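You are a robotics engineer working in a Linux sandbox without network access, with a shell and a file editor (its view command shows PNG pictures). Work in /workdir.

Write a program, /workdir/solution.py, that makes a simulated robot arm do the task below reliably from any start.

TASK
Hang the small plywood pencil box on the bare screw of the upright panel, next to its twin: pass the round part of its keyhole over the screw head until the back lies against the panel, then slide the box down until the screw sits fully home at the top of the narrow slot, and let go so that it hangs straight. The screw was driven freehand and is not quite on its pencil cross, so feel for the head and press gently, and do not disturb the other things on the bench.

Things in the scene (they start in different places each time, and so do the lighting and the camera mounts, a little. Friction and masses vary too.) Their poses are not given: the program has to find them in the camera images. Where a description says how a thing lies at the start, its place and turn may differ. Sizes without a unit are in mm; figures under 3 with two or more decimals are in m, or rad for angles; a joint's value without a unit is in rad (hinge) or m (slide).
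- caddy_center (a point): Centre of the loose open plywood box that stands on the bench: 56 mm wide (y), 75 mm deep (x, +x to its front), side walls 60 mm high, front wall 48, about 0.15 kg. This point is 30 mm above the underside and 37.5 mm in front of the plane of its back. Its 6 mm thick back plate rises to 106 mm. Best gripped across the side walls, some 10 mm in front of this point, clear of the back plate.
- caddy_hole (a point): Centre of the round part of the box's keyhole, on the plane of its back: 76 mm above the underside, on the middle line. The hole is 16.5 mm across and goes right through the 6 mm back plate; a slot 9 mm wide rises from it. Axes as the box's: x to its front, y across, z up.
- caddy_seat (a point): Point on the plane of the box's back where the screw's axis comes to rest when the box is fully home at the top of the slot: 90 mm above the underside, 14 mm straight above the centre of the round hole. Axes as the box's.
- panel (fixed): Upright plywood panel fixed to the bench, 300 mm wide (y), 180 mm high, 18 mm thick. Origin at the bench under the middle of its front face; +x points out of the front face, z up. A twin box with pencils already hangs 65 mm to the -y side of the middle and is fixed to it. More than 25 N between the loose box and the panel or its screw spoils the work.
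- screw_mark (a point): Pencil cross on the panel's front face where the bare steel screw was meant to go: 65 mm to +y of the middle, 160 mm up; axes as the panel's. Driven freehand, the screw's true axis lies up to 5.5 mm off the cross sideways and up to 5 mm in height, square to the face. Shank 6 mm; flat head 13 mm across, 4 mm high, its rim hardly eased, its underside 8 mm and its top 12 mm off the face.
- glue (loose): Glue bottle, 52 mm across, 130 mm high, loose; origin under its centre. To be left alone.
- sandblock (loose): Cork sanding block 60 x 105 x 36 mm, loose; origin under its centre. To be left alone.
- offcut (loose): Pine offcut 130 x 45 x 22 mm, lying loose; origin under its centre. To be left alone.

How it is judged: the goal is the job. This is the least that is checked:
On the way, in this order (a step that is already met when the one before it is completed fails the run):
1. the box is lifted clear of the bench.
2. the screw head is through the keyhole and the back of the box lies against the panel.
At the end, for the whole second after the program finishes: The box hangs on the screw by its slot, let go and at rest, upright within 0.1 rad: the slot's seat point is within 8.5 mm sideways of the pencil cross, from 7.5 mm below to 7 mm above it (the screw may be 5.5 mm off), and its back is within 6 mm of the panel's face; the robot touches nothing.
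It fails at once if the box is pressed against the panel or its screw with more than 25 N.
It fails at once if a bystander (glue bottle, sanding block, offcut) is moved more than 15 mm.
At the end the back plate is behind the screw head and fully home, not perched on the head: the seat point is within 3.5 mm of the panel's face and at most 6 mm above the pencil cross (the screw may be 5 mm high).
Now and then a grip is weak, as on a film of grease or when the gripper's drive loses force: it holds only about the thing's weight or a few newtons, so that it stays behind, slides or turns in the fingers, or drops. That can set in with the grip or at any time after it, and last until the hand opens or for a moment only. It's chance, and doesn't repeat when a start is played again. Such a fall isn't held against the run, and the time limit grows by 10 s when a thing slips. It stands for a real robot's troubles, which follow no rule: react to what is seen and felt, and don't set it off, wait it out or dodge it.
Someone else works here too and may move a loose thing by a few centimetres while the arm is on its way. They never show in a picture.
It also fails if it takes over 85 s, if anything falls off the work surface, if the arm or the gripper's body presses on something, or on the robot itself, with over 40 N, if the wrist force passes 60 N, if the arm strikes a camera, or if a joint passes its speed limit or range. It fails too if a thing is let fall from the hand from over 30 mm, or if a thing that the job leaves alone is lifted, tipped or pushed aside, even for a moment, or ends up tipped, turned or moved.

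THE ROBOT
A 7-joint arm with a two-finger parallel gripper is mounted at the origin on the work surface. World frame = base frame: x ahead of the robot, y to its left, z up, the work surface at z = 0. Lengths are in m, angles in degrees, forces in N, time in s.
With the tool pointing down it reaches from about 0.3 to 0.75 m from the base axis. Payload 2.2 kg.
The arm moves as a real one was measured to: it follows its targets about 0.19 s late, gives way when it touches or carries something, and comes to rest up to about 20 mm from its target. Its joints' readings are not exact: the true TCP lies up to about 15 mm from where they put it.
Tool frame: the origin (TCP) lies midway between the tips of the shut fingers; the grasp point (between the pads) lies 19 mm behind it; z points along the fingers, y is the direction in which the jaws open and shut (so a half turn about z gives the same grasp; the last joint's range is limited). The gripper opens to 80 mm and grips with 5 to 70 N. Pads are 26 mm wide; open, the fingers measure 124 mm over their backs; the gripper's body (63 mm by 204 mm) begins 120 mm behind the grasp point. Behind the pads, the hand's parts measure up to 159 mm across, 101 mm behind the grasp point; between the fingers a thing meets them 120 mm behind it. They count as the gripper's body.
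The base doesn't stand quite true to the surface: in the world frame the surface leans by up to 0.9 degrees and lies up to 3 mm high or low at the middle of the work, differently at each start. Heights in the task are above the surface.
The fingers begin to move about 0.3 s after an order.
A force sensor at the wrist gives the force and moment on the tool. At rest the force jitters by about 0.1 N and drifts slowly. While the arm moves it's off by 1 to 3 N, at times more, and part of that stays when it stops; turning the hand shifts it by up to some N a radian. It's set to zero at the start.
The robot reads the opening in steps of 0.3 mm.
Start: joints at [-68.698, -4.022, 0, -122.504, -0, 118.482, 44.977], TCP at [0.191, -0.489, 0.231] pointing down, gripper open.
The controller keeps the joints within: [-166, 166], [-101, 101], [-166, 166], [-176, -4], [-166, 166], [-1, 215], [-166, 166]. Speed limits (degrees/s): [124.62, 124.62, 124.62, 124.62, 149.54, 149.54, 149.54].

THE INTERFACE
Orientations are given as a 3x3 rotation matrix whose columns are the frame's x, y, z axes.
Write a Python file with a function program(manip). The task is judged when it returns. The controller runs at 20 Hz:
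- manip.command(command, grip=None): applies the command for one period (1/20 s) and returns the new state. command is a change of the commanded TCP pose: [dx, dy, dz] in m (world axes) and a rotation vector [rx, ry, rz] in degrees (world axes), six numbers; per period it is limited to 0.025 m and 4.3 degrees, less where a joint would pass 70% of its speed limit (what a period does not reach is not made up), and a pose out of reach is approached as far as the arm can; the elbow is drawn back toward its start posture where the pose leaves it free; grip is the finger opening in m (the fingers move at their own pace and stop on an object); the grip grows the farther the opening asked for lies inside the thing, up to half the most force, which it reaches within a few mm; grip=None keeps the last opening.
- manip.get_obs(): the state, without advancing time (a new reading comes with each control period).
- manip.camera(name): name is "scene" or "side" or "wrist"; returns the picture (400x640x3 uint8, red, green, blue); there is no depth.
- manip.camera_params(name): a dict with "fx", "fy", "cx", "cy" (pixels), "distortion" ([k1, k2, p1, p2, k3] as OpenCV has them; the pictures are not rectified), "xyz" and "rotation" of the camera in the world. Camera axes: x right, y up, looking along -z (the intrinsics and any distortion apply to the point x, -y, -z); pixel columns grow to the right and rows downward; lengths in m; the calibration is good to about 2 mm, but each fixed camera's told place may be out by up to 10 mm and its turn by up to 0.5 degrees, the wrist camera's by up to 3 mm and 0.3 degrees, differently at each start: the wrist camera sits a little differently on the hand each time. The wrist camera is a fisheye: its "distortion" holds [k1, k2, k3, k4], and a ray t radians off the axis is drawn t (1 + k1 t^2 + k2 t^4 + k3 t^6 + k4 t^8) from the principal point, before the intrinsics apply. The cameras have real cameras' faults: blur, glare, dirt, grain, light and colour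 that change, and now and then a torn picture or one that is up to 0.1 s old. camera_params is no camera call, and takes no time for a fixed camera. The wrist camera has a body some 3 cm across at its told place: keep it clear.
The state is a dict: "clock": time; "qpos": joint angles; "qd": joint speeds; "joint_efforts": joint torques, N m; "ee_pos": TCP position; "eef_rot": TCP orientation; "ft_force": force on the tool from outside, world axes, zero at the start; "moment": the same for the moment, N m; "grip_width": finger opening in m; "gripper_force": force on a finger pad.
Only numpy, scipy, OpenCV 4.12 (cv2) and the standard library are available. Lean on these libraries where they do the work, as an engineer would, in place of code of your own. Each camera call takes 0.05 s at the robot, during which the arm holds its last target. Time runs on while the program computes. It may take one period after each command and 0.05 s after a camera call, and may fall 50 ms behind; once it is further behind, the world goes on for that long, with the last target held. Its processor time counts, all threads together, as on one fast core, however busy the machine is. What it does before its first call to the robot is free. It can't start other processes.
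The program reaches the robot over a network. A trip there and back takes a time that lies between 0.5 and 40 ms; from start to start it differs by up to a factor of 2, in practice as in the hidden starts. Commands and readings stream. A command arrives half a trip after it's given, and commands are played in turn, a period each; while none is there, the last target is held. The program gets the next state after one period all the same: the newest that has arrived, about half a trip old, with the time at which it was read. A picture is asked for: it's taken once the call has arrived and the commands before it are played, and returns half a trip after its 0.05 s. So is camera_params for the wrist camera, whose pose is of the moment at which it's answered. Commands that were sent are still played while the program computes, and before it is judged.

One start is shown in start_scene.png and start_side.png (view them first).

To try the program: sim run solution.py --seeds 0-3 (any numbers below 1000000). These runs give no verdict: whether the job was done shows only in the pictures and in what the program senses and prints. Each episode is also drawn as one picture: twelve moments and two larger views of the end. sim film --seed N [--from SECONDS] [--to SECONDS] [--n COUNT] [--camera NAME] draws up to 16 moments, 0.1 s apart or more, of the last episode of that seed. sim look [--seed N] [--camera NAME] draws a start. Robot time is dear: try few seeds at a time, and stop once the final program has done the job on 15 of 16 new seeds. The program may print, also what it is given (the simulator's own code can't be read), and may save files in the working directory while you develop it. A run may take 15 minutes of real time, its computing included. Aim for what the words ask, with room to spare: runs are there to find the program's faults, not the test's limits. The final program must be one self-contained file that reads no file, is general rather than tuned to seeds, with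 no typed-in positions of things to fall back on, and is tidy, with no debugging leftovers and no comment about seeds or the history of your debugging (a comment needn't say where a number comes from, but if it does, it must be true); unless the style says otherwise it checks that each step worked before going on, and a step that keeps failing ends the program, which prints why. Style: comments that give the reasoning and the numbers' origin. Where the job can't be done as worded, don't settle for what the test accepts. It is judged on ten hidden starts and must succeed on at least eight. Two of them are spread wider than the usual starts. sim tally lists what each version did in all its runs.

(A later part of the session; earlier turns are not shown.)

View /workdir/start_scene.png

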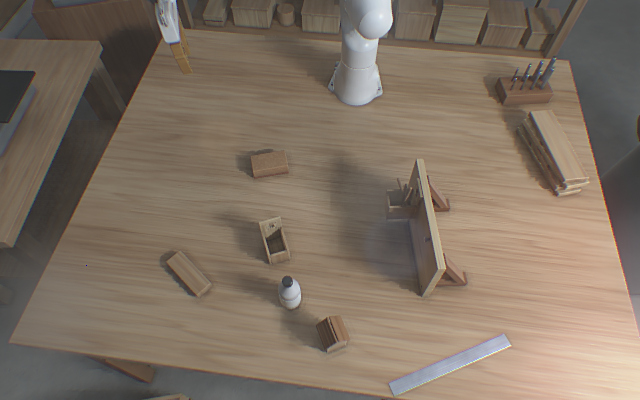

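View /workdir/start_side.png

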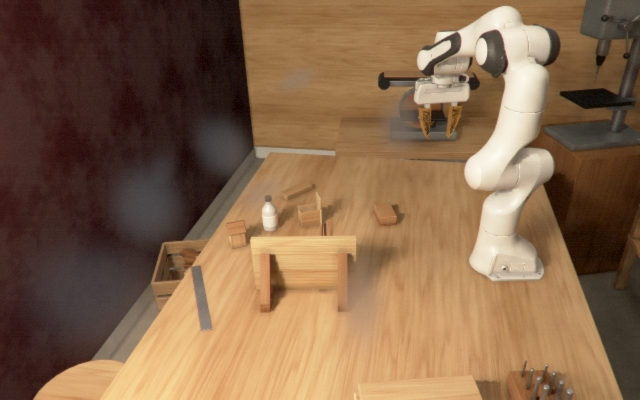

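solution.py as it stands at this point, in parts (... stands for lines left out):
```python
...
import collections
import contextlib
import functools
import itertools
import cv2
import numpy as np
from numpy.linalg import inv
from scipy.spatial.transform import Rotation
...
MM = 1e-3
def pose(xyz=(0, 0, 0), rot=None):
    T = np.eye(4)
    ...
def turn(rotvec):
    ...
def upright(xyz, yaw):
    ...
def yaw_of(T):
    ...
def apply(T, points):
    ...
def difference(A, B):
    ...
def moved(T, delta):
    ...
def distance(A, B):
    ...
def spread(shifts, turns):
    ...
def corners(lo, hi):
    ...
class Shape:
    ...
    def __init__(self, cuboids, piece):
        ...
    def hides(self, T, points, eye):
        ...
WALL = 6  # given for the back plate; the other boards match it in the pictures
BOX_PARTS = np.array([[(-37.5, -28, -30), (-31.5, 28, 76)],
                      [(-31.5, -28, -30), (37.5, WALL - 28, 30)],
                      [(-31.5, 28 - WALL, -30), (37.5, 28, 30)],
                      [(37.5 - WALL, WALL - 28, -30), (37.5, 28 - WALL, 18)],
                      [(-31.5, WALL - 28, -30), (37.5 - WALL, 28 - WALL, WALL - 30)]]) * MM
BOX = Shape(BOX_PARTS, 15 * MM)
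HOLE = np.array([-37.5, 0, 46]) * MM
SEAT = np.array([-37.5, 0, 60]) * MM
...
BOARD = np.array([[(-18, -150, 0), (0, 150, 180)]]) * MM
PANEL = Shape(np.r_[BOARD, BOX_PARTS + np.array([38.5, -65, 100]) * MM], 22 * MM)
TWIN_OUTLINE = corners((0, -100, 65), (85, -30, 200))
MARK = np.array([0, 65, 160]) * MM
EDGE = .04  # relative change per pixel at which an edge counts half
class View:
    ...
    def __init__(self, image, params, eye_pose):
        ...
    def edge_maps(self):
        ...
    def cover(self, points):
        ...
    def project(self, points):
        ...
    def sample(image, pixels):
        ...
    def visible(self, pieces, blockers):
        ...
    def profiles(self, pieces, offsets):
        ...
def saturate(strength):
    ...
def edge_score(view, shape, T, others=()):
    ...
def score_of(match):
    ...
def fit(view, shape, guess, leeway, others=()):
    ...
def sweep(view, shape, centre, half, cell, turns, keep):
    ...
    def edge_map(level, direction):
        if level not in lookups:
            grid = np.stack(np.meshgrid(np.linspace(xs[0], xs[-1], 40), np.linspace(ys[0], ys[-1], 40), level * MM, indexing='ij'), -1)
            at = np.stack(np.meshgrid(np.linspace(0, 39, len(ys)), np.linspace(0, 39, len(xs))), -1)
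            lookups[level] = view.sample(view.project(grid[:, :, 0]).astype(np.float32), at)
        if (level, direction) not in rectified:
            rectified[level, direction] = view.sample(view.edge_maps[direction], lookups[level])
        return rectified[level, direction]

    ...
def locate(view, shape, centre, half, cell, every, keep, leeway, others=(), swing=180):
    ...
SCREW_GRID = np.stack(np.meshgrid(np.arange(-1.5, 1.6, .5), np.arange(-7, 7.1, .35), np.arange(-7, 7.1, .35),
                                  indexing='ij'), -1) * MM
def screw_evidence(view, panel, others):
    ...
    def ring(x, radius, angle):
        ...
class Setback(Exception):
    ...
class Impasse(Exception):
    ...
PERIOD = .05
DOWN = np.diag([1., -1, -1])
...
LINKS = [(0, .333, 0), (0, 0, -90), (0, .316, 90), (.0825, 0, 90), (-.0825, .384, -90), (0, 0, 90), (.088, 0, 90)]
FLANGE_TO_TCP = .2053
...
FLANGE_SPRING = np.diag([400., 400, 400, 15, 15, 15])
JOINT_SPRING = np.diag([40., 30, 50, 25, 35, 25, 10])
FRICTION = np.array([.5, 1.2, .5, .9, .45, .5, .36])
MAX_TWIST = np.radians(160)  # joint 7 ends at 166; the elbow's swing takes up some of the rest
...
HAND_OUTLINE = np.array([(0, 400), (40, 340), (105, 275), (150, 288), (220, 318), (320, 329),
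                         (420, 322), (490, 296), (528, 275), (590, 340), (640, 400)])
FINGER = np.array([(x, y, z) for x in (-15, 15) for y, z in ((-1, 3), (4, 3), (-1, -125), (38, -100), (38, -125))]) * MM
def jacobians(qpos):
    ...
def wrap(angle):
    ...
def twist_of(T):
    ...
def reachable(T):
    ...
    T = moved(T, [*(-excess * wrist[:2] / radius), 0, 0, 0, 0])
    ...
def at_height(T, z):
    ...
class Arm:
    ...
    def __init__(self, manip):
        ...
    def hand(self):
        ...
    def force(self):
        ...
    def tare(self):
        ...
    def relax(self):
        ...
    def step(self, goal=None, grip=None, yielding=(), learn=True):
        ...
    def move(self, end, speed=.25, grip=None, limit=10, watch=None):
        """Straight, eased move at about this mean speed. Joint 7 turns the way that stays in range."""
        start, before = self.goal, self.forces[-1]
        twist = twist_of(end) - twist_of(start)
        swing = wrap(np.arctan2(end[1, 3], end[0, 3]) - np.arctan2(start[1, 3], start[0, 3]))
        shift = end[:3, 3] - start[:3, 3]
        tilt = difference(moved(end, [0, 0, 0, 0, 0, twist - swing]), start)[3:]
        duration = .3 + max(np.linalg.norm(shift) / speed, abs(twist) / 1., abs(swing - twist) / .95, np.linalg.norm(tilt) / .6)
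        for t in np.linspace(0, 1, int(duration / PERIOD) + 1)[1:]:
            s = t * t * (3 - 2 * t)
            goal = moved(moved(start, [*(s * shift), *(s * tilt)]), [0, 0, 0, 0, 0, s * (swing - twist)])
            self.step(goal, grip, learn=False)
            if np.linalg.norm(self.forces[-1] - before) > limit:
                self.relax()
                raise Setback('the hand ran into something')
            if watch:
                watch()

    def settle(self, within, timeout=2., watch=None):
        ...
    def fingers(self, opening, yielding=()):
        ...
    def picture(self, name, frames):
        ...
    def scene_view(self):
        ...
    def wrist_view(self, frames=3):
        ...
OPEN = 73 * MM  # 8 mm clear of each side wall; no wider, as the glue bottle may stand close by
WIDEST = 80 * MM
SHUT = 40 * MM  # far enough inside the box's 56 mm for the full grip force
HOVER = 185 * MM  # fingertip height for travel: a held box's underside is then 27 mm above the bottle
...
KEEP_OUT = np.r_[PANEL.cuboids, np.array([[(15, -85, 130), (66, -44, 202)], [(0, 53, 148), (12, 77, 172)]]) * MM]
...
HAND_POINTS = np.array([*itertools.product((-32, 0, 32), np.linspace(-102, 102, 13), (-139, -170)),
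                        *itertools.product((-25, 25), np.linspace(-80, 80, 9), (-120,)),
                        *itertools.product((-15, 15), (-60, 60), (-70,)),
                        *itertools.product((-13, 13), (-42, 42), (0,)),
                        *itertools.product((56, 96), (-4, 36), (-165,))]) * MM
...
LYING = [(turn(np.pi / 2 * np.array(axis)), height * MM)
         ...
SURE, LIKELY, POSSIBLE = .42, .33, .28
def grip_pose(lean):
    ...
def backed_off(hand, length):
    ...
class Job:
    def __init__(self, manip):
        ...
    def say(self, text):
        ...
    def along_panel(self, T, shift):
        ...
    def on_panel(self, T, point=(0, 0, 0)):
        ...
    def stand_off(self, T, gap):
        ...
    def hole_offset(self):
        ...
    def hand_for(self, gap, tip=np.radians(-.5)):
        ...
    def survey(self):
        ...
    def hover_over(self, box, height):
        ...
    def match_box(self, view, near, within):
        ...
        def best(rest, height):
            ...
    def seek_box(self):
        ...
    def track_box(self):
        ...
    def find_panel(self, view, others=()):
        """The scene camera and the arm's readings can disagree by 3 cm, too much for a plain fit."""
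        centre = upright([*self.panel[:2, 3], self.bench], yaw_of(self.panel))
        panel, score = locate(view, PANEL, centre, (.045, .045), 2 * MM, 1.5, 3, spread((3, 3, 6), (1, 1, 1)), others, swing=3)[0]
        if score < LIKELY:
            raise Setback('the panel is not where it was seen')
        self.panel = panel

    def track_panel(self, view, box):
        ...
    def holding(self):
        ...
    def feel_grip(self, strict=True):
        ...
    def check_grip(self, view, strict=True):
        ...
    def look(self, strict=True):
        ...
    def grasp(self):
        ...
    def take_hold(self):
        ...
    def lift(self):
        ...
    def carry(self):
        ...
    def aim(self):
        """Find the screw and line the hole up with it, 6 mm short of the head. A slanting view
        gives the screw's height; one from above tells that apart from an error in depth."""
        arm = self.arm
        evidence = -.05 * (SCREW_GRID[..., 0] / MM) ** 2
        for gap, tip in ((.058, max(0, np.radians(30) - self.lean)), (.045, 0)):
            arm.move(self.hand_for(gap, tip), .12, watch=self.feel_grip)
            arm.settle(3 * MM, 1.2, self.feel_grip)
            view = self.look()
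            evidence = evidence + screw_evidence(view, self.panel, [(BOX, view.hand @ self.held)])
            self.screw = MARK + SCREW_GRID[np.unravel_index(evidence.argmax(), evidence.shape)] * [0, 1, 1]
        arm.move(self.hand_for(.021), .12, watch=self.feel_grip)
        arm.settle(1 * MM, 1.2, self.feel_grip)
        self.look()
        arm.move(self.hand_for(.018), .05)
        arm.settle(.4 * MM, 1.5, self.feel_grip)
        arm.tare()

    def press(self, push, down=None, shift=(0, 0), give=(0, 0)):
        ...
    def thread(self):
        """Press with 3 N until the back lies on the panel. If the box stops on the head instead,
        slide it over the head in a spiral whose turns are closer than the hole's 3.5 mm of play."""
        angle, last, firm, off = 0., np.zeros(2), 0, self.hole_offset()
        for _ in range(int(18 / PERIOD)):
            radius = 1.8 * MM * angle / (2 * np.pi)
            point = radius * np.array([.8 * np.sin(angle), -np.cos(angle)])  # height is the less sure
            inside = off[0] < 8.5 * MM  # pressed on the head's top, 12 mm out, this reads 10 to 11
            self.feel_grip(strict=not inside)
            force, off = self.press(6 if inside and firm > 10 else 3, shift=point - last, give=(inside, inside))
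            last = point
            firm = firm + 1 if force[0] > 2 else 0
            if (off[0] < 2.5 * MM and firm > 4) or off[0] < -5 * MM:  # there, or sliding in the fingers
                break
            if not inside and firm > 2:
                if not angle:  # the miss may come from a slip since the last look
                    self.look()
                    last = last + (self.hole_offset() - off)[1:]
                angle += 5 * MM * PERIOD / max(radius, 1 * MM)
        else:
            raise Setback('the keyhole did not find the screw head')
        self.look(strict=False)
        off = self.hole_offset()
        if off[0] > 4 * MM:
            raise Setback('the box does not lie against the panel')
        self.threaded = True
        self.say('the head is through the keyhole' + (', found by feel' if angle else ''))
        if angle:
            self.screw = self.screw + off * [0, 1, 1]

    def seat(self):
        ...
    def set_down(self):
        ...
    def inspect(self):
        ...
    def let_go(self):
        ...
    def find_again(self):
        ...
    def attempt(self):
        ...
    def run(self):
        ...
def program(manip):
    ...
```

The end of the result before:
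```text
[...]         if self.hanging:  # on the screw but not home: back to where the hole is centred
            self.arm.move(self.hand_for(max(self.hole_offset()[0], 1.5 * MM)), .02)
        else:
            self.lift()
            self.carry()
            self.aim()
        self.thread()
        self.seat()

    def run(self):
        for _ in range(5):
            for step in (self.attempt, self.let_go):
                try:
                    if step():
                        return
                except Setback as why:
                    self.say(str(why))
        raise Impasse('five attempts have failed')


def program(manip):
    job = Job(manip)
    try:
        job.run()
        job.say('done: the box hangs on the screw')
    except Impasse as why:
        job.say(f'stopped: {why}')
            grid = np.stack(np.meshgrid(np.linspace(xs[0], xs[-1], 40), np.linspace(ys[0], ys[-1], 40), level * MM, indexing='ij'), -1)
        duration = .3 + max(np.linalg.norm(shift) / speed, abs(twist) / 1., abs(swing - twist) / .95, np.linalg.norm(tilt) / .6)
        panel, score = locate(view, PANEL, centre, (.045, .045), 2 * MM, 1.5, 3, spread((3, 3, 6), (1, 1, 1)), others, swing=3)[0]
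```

```bash
cd /workdir; python3 - <<'E'
s=open('solution.py').read()
def rep(a,b):
    global s
    assert s.count(a)==1,(a,s.count(a)); s=s.replace(a,b)
rep('''            grid = np.stack(np.meshgrid(np.linspace(xs[0], xs[-1], 40), np.linspace(ys[0], ys[-1], 40), level * MM, indexing='ij'), -1)
''','''            coarse = np.linspace(xs[0], xs[-1], 40), np.linspace(ys[0], ys[-1], 40)
            grid = np.stack(np.meshgrid(*coarse, level * MM, indexing='ij'), -1)
''')
rep('''        duration = .3 + max(np.linalg.norm(shift) / speed, abs(twist) / 1., abs(swing - twist) / .95, np.linalg.norm(tilt) / .6)
''','''        # Easing peaks at 1.5 times the mean rate, so turns at 0.95 rad/s keep within 4.3 degrees a period.
        duration = .3 + max(np.linalg.norm(shift) / speed, max(abs(twist), abs(swing - twist)) / .95,
                            np.linalg.norm(tilt) / .6)
''')
rep("1.5, 3, spread((3, 3, 6), (1, 1, 1)), others, swing=3)[0]","1.5, 3, spread((3, 3, 6), (1, 1, 1)),\n                              others, swing=3)[0]")
rep('''        evidence = -.05 * (SCREW_GRID[..., 0] / MM) ** 2
''','''        # Should the pictures show nothing, this leaves the search by feel to start at the cross.
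        evidence = -(SCREW_GRID / MM) ** 2 @ [.05, .0005, .0005]
''')
rep('''            if (off[0] < 2.5 * MM and firm > 4) or off[0] < -5 * MM:  # there, or sliding in the fingers
                break
''','''            if (off[0] < 2.5 * MM and firm > 4) or (inside and firm > 30 and force[0] > 5) or off[0] < -5 * MM:
                break  # there, stuck, or sliding in the fingers: the picture will tell
''')
open('solution.py','w').write(s)
E
sed -n 314,660p solution.py
```

```bash
cd /workdir; (time sim run solution.py --seeds 2000-2007) > log5.txt 2>&1; grep -v "printed" log5.txt | cut -c1-220
```

```text
def locate(view, shape, centre, half, cell, every, keep, leeway, others=(), swing=180):
    """Sweep, turning the shape in steps of every degrees up to swing either way, then fit the
    keep best candidates. Returns (pose, score) pairs, the best first."""
    turns = np.radians(np.arange(-swing, min(swing + every / 2, 180), every))
    fits = [fit(view, shape, T, leeway, others) for T in sweep(view, shape, centre, half, cell, turns, keep)]
    return sorted(fits, key=score_of, reverse=True)


# Offsets of the screw from the pencil cross that are tried: a little in depth, for the error of
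# the panel's fit, and across and up somewhat more than the task allows.
SCREW_GRID = np.stack(np.meshgrid(np.arange(-1.5, 1.6, .5), np.arange(-7, 7.1, .35), np.arange(-7, 7.1, .35),
                                  indexing='ij'), -1) * MM


def screw_evidence(view, panel, others):
    """Edge score of the screw's outline for each offset in SCREW_GRID from the pencil cross."""
    eye = apply(inv(panel), view.eye) - MARK
    facing = np.arctan2(eye[2], eye[1])
    t = np.linspace(-.4, .4, 5)

    def ring(x, radius, angle):
        return np.stack(np.broadcast_arrays(x, radius * np.cos(angle), radius * np.sin(angle)), -1) * MM

    # The rim of the head's top is seen all round only from in front; of its underside, the near half.
    arcs = (np.arange(12)[:, None] - 2.5 + t) * np.pi / 6 + facing
    pieces = [*ring(12, 6.5, arcs if eye[0] > 30 * MM else arcs[:6]), *ring(8, 6.5, arcs[:6])]
    for side in (facing - np.pi / 2, facing + np.pi / 2):
        pieces += [ring(10 + 4 * t, 6.5, side), ring(2 + 3 * t, 3, side), ring(5 + 3 * t, 3, side)]
    pieces = apply(panel, np.array(pieces) + MARK)
    pieces = pieces[view.visible(pieces, [(PANEL, panel), *others])]
    if len(pieces) < 8:
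        return np.zeros(SCREW_GRID.shape[:3])
    pixels = view.project(pieces)
    chord = pixels[:, -1] - pixels[:, 0]
    length = np.linalg.norm(chord, axis=1) + 1e-9
    normal = chord[:, ::-1] * [1, -1] / length[:, None]
    # An offset of a few mm only shifts the outline in the picture, so score whole shifts once.
    head = MARK + [10 * MM, 0, 0]
    per_metre = (view.project(apply(panel, head + np.eye(3) * MM)) - view.project(apply(panel, head))) / MM
    shifts = SCREW_GRID @ per_metre
    reach = int(np.abs(shifts).max()) + 2
    size = (2 * reach + 1,) * 2
    total = np.zeros(size, np.float32)
    for points, (nx, ny), weight in zip(pixels, normal, length / length.sum()):
        gradient = sum(nx * cv2.getRectSubPix(view.gx, size, tuple(p)) + ny * cv2.getRectSubPix(view.gy, size, tuple(p))
                       for p in points[::2]) / 3
        total += weight * np.sqrt(np.linalg.norm(gradient, axis=2) / EDGE + .25)
    flat = (shifts + reach).reshape(len(shifts), -1, 2).astype(np.float32)
    return cv2.remap(total - np.median(total), flat, None, cv2.INTER_CUBIC).reshape(shifts.shape[:3])


# ---------------------------------------------------------------- the arm

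class Setback(Exception):
    """A step did not work; the job can be taken up again."""


class Impasse(Exception):
    """The job cannot go on."""


PERIOD = .05
DOWN = np.diag([1., -1, -1])
# The arm is a Franka Panda: its published modified Denavit-Hartenberg table (a, d, alpha).
LINKS = [(0, .333, 0), (0, 0, -90), (0, .316, 90), (.0825, 0, 90), (-.0825, .384, -90), (0, 0, 90), (.088, 0, 90)]
FLANGE_TO_TCP = .2053
# Springs at the flange and in the joints, and the joints' dry friction (N m): round figures that
# match the joint torques logged in trial moves.
FLANGE_SPRING = np.diag([400., 400, 400, 15, 15, 15])
JOINT_SPRING = np.diag([40., 30, 50, 25, 35, 25, 10])
FRICTION = np.array([.5, 1.2, .5, .9, .45, .5, .36])
MAX_TWIST = np.radians(160)  # joint 7 ends at 166; the elbow's swing takes up some of the rest
# The gripper's body in the wrist picture (pixels) and a finger's hull from its pad (tool frame),
# both traced from pictures.
HAND_OUTLINE = np.array([(0, 400), (40, 340), (105, 275), (150, 288), (220, 318), (320, 329),
                         (420, 322), (490, 296), (528, 275), (590, 340), (640, 400)])
FINGER = np.array([(x, y, z) for x in (-15, 15) for y, z in ((-1, 3), (4, 3), (-1, -125), (38, -100), (38, -125))]) * MM


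def jacobians(qpos):
    """At the TCP and at the flange."""
    T, axes, origins = np.eye(4), [], []
    for (a, d, alpha), q in zip(LINKS, np.radians(qpos)):
        c, s, ca, sa = np.cos(q), np.sin(q), np.cos(np.radians(alpha)), np.sin(np.radians(alpha))
        T = T @ [[c, -s, 0, a], [s * ca, c * ca, -sa, -sa * d], [s * sa, c * sa, ca, ca * d], [0, 0, 0, 1]]
        axes.append(T[:3, 2])
        origins.append(T[:3, 3])
    return [np.c_[np.cross(axes, apply(T, [0, 0, .107 + out]) - origins), axes].T for out in (FLANGE_TO_TCP, 0)]


def wrap(angle):
    return (angle + np.pi) % (2 * np.pi) - np.pi


def twist_of(T):
    """Joint 7's angle for a hand pose that points about downwards, from the jaws' heading."""
    return wrap(np.arctan2(T[1, 3], T[0, 3]) + np.pi / 4 - np.arctan2(T[0, 1], -T[1, 1]))


def reachable(T):
    """The pose pulled in to where the arm is not yet stretched and joint 7 is off its stops."""
    wrist = T[:3, 3] - (.107 + FLANGE_TO_TCP) * T[:3, 2]
    radius = np.hypot(*wrist[:2])
    excess = max(0, radius - .088 - np.sqrt(.70 ** 2 - (wrist[2] - .333) ** 2))
    T = moved(T, [*(-excess * wrist[:2] / radius), 0, 0, 0, 0])
    twist = twist_of(T)
    return moved(T, [0, 0, 0, 0, 0, twist - np.clip(twist, -MAX_TWIST, MAX_TWIST)])


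def at_height(T, z):
    return pose([T[0, 3], T[1, 3], z], T[:3, :3])


class Arm:
    """Makes the soft, sticky arm hold a goal pose to a fraction of a millimetre."""

    def __init__(self, manip):
        self.manip, self.state = manip, manip.get_obs()
        self.goal = self.due = self.sent = self.hand
        self.trim, self.zero = np.zeros(6), np.zeros(3)
        self.forces = collections.deque([np.zeros(3)], 6)
        self.lens = manip.camera_params('wrist')
        self.mount = inv(self.hand) @ pose(self.lens['xyz'], self.lens['rotation'])

    @property
    def hand(self):
        return pose(self.state['ee_pos'], self.state['eef_rot'])

    @property
    def force(self):
        return np.mean(list(self.forces)[-2:], 0) - self.zero

    def tare(self):
        self.zero = np.mean(self.forces, 0)

    def relax(self):
        """Stop pressing: the goal is where the hand is."""
        self.goal = self.due = self.hand

    def step(self, goal=None, grip=None, yielding=(), learn=True):
        """One period. Along the yielding axes the arm is left as a plain spring. With learn, the
        error that remains is summed into a trim, which takes up sag and payload."""
        self.goal = self.goal if goal is None else goal
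        self.due = moved(self.due, .22 * difference(self.goal, self.due))  # the arm follows 0.19 s late
        error = difference(self.due, self.hand)
        for axis in yielding:
            error[:3] -= axis * (axis @ error[:3])
        if learn:
            self.trim += 2 * PERIOD * np.clip(error, -np.repeat([5 * MM, .02], 3), np.repeat([5 * MM, .02], 3))
        # Friction leaves a dead band of some 4 mm either way. Lead the target by just under
        # the torque that each joint needs to move the way it should.
        J, flange = jacobians(self.state['qpos'])
        back = np.linalg.pinv(J, rcond=.02)
        wanted = back @ (error + difference(self.goal, self.due))
        torque = .82 * FRICTION * np.clip(wanted / np.radians(.09), -1, 1)
        spring = back.T @ (flange.T @ FLANGE_SPRING @ flange + JOINT_SPRING) @ back
        lead = np.linalg.lstsq(spring, back.T @ torque, rcond=1e-6)[0]
        change = difference(moved(self.goal, self.trim + lead), self.sent)
        # Stay under the controller's limits, since what it cuts off is lost without notice.
        change /= max(1, np.linalg.norm(change[:3]) / .024, np.linalg.norm(change[3:]) / np.radians(4.2),
                      np.abs(back @ change).max() / np.radians(4.2))
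        self.sent = moved(self.sent, change)
        self.state = self.manip.command([*change[:3], *np.degrees(change[3:])], grip)
        self.forces.append(np.array(self.state['ft_force']))

    def move(self, end, speed=.25, grip=None, limit=10, watch=None):
        """Straight, eased move at about this mean speed. Joint 7 turns the way that stays in range."""
        start, before = self.goal, self.forces[-1]
        twist = twist_of(end) - twist_of(start)
        swing = wrap(np.arctan2(end[1, 3], end[0, 3]) - np.arctan2(start[1, 3], start[0, 3]))
        shift = end[:3, 3] - start[:3, 3]
        tilt = difference(moved(end, [0, 0, 0, 0, 0, twist - swing]), start)[3:]
        # Easing peaks at 1.5 times the mean rate, so turns at 0.95 rad/s keep within 4.3 degrees a period.
        duration = .3 + max(np.linalg.norm(shift) / speed, max(abs(twist), abs(swing - twist)) / .95,
                            np.linalg.norm(tilt) / .6)
        for t in np.linspace(0, 1, int(duration / PERIOD) + 1)[1:]:
            s = t * t * (3 - 2 * t)
            goal = moved(moved(start, [*(s * shift), *(s * tilt)]), [0, 0, 0, 0, 0, s * (swing - twist)])
            self.step(goal, grip, learn=False)
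            if np.linalg.norm(self.forces[-1] - before) > limit:
                self.relax()
                raise Setback('the hand ran into something')
            if watch:
                watch()

    def settle(self, within, timeout=2., watch=None):
        """Until the hand stands still this near its goal."""
        recent = collections.deque(maxlen=4)
        for _ in range(int(timeout / PERIOD)):
            self.step()
            recent.append(self.hand)
            if watch:
                watch()
            off, drift = distance(self.goal, self.hand), distance(recent[0], self.hand)
            if len(recent) == 4 and off < within and drift < max(.2 * MM, within / 4):
                return

    def fingers(self, opening, yielding=()):
        """Order an opening and wait until the fingers have stopped (they start 0.3 s late)."""
        widths = []
        for k in range(40):
            self.step(grip=opening, yielding=yielding, learn=False)
            widths.append(self.state['grip_width'])
            if k >= 11 and np.ptp(widths[-4:]) < .4 * MM:
                break
        return widths[-1]

    def picture(self, name, frames):
        """The median of three frames removes a torn one and much of the grain."""
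        shots = [self.manip.camera(name) for _ in range(frames)]
        if frames == 1:
            return shots[0]
        a, b, c = shots
        return np.maximum(np.minimum(a, b), np.minimum(np.maximum(a, b), c))

    def scene_view(self):
        lens = self.manip.camera_params('scene')
        return View(self.picture('scene', 3), lens, pose(lens['xyz'], lens['rotation']))

    def wrist_view(self, frames=3):
        """View with the hand's own parts covered; view.hand is the hand's pose in it."""
        image = self.picture('wrist', frames)
        self.state = self.manip.get_obs()
        view = View(image, self.lens, self.hand @ self.mount)
        view.hand = self.hand
        cv2.fillPoly(view.free, [HAND_OUTLINE], 0)
        for side in (-1, 1):
            finger = (FINGER + [0, self.state['grip_width'] / 2, 0]) * [1, side, 1]
            view.cover(apply(self.hand, finger))
        return view


# ---------------------------------------------------------------- the job

OPEN = 73 * MM  # 8 mm clear of each side wall; no wider, as the glue bottle may stand close by
WIDEST = 80 * MM
SHUT = 40 * MM  # far enough inside the box's 56 mm for the full grip force
HOVER = 185 * MM  # fingertip height for travel: a held box's underside is then 27 mm above the bottle
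# What the hand must stay out of, in the panel's frame: the panel and the twin, the twin's
# pencils (triangulated from pictures) and wherever the screw may be.
KEEP_OUT = np.r_[PANEL.cuboids, np.array([[(15, -85, 130), (66, -44, 202)], [(0, 53, 148), (12, 77, 172)]]) * MM]
# Outline of the hand in the tool frame: body, finger mounts, fingers, camera.
HAND_POINTS = np.array([*itertools.product((-32, 0, 32), np.linspace(-102, 102, 13), (-139, -170)),
                        *itertools.product((-25, 25), np.linspace(-80, 80, 9), (-120,)),
                        *itertools.product((-15, 15), (-60, 60), (-70,)),
                        *itertools.product((-13, 13), (-42, 42), (0,)),
                        *itertools.product((56, 96), (-4, 36), (-165,))]) * MM
# The box fallen on a side, its front or its back: its turn and the height of its centre.
LYING = [(turn(np.pi / 2 * np.array(axis)), height * MM)
         for axis, height in (((1, 0, 0), 28), ((-1, 0, 0), 28), ((0, 1, 0), 37.5), ((0, -1, 0), 37.5))]
# Edge scores. In trial pictures right matches mostly scored 0.45 to 0.65 and never under 0.33;
# the sanding block, taken for the box, scored up to 0.36.
SURE, LIKELY, POSSIBLE = .42, .33, .28


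def grip_pose(lean):
    """The tool in the box's frame, leaning towards the box's front.

    The pads hold the side walls 47 mm up and almost over the centre of mass (32 mm from the back,
    by the boards' volumes), so a weak grip has little cause to turn. The camera is on the side of
    the back plate: from there it sees screw and keyhole at once, and joint 7 is mid-range at the panel."""
    return pose(np.array([-3, 0, 17]) * MM, turn([0, lean, 0]) @ turn([0, 0, np.pi]) @ DOWN) @ pose([0, 0, 19 * MM])


def backed_off(hand, length):
    return hand @ pose([0, 0, -length])


class Job:
    def __init__(self, manip):
        self.arm = Arm(manip)
        self.park = self.arm.hand
        self.panel = self.box = None  # world poses, as last seen
        self.bench = 0.  # height of the bench by the arm's own readings
        self.screw = MARK  # foot of the screw in the panel's frame
        self.held = self.first_held = None  # the box in the tool frame: now, and when gripped
        self.lean = 0.
        self.at_panel = False  # the box has been carried there, and the panel seen from close by
        self.fallen = False  # the box has been lost from a height
        self.threaded = False  # the head is through the keyhole, so it is safe to let go
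        self.hanging = False  # the box was last seen on the screw, out of the hand

    def say(self, text):
        print(f"{self.arm.manip.get_obs()['clock']:5.1f} s  {text}")

    def along_panel(self, T, shift):
        return moved(T, [*(self.panel[:3, :3] @ shift), 0, 0, 0])

    def on_panel(self, T, point=(0, 0, 0)):
        """A point of the frame T, in the panel's frame."""
        return apply(inv(self.panel) @ T, point)

    def stand_off(self, T, gap):
        """The pose, moved out if it is nearer than this to the panel's front."""
        x, y, _ = self.on_panel(T)
        return self.along_panel(T, [max(0, gap - x) if x > -.05 and abs(y) < .25 else 0, 0, 0])

    def hole_offset(self):
        """From the foot of the screw to the held box's hole, in the panel's axes."""
        return self.on_panel(self.arm.hand @ self.held, HOLE) - self.screw

    def hand_for(self, gap, tip=np.radians(-.5)):
        """Hand pose that puts the hole this far in front of the panel, in line with the screw.
        By default the top leads a little: it is nearer the hole than the foot is, so if it
        touches first the plate still gets under the head."""
        return self.panel @ pose(self.screw + [gap, 0, 0], turn([0, tip, 0])) @ pose(-HOLE) @ inv(self.held)

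    # ------------------------------------------------------------ finding things

    def survey(self):
        """Search the arm's whole reach in the scene picture for the panel, then for the box.
        Returns the places where the box may be, the likeliest first."""
        view = self.arm.scene_view()
        panel, score = locate(view, PANEL, pose([.52, 0, 0]), (.28, .42), 4 * MM, 3, 4, spread((5, 5, 5), (.6, .6, 2)))[0]
        if score < LIKELY:
            raise Setback('the panel is not to be seen')
        if self.panel is None:
            self.panel = panel
        # The twin looks just like the box, and the panel's braces are full of edges.
        view.cover(apply(panel, TWIN_OUTLINE))
        view.cover(apply(panel, corners((-110, -160, 0), (0, 160, 180))))
        places = []
        for box, _ in locate(view, BOX, pose([.52, 0, .03]), (.28, .48), 3 * MM, 10, 12, spread((2, 2, 2), (.5, .5, 4))):
            if np.hypot(*box[:2, 3]) < .8 and all(np.linalg.norm(box[:3, 3] - p[:3, 3]) > .06 for p in places):
                places.append(box)
        return places

    def hover_over(self, box, height):
        hand = at_height(upright(box[:3, 3], yaw_of(box)) @ grip_pose(0), self.bench + height)
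        self.arm.move(reachable(self.stand_off(hand, .13)), .3, OPEN)
        self.arm.settle(6 * MM, 1)

    def match_box(self, view, near, within):
        """Best pose and score for the box standing on the bench, at any turn."""
        def best(rest, height):
            centre = pose([*near[:2, 3], self.bench + height], rest)
            return locate(view, BOX, centre, (within, within), 2 * MM, 8, 5, spread((4, 4, 10), (1.5, 1.5, 4)),
                          [(PANEL, self.panel)])[0]

        view.cover(apply(self.panel, TWIN_OUTLINE))
        box, score = best(None, .03)
        if self.fallen and score < SURE + .03 and max(best(*rest)[1] for rest in LYING) > max(score + .05, SURE):
            raise Impasse('the box has fallen over, and this program cannot stand it up')
        return box, score

    def seek_box(self):
        """From afar the offcut can pass for the box, so the wrist camera has the last word.
```

```text
seed 2000: ran (33.38 s, 1.23 s of it while the program computed)
  peaks (forces smoothed over 0.04 s; joint_speed as a share of its limit): {'wrist_N': 3.96, 'joint_speed': 0.34}; upsets: ['caddy was moved 18 mm at 1.9 s']
     10.8 s  the box is lifted
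     26.1 s  the head is through the keyhole
     32.1 s  seat 1.5 mm off the panel, -2.0 mm above the screw, tilt 0.012 rad
     32.1 s  done: the box hangs on the screw
seed 2001: ran (37.18 s, 1.08 s of it while the program computed)
  peaks (forces smoothed over 0.04 s; joint_speed as a share of its limit): {'wrist_N': 4.39, 'joint_speed': 0.48}
     10.8 s  the box is lifted
     29.5 s  the head is through the keyhole, found by feel
     35.9 s  seat -0.8 mm off the panel, -1.6 mm above the screw, tilt 0.025 rad
     35.9 s  done: the box hangs on the screw
seed 2002: ran (48.3 s, 0.96 s of it while the program computed)
  peaks (forces smoothed over 0.04 s; joint_speed as a share of its limit): {'wrist_N': 5.22, 'joint_speed': 0.47}
     13.1 s  the box is lifted
     13.9 s  the grip has lost its force
     14.1 s  the box has left the fingers
     25.4 s  the box is lifted
     40.9 s  the head is through the keyhole
     47.0 s  seat -0.3 mm off the panel, -0.5 mm above the screw, tilt 0.017 rad
     47.0 s  done: the box hangs on the screw
seed 2003: ran (33.69 s, 1.23 s of it while the program computed)
  peaks (forces smoothed over 0.04 s; joint_speed as a share of its limit): {'wrist_N': 4.52, 'joint_speed': 0.3}
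     10.2 s  the box is lifted
     26.4 s  the head is through the keyhole
     32.4 s  seat -0.9 mm off the panel, -1.2 mm above the screw, tilt 0.020 rad
     32.4 s  done: the box hangs on the screw
seed 2004: stopped at 85.00 s: out of time (85.0 s, 2.52 s of it while the program computed)
  peaks (forces smoothed over 0.04 s; joint_speed as a share of its limit): {'wrist_N': 3.26, 'joint_speed': 0.34}; upsets: ['caddy was moved 35 mm at 2.5 s']
     12.0 s  the box is lifted
     18.2 s  the box is not where it was gripped
     34.2 s  the box is lifted
     40.4 s  the box is not where it was gripped
     56.4 s  the box is lifted
     62.7 s  the box is not where it was gripped
     79.4 s  the box is lifted
seed 2005: ran (34.47 s, 1.21 s of it while the program computed)
  peaks (forces smoothed over 0.04 s; joint_speed as a share of its limit): {'wrist_N': 4.11, 'joint_speed': 0.28}; upsets: ['caddy was moved 27 mm at 3.6 s']
     12.7 s  the box is lifted
     27.3 s  the head is through the keyhole
     33.2 s  seat 1.5 mm off the panel, -1.4 mm above the screw, tilt 0.010 rad
     33.2 s  done: the box hangs on the screw
seed 2006: ran (34.02 s, 0.91 s of it while the program computed)
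  peaks (forces smoothed over 0.04 s; joint_speed as a share of its limit): {'wrist_N': 4.34, 'joint_speed': 0.33}; upsets: ['caddy was moved 24 mm at 2.7 s']
     11.7 s  the box is lifted
     26.6 s  the head is through the keyhole
     32.7 s  seat 1.1 mm off the panel, -1.1 mm above the screw, tilt 0.006 rad
     32.7 s  done: the box hangs on the screw
seed 2007: ran (38.11 s, 1.19 s of it while the program computed)
  peaks (forces smoothed over 0.04 s; joint_speed as a share of its limit): {'wrist_N': 5.64, 'joint_speed': 0.48}; upsets: ['caddy was moved 34 mm at 2.4 s']
     12.2 s  the box is lifted
     30.9 s  the head is through the keyhole, found by feel
     36.8 s  seat 2.2 mm off the panel, +0.3 mm above the screw, tilt 0.024 rad
     36.8 s  done: the box hangs on the screw
seed 2000 drawn, picture: /workdir/pics/film_67_2000.png
seed 2001 drawn, picture: /workdir/pics/film_67_2001.png
seed 2002 drawn, picture: /workdir/pics/film_67_2002.png
seed 2003 drawn, picture: /workdir/pics/film_67_2003.png
seed 2004 drawn, picture: /workdir/pics/film_67_2004.png
seed 2005 drawn, picture: /workdir/pics/film_67_2005.png
seed 2006 drawn, picture: /workdir/pics/film_67_2006.png
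seed 2007 drawn, picture: /workdir/pics/film_67_2007.png
8 run

real	4m53.107s
user	0m0.089s
sys	0m0.013s
```

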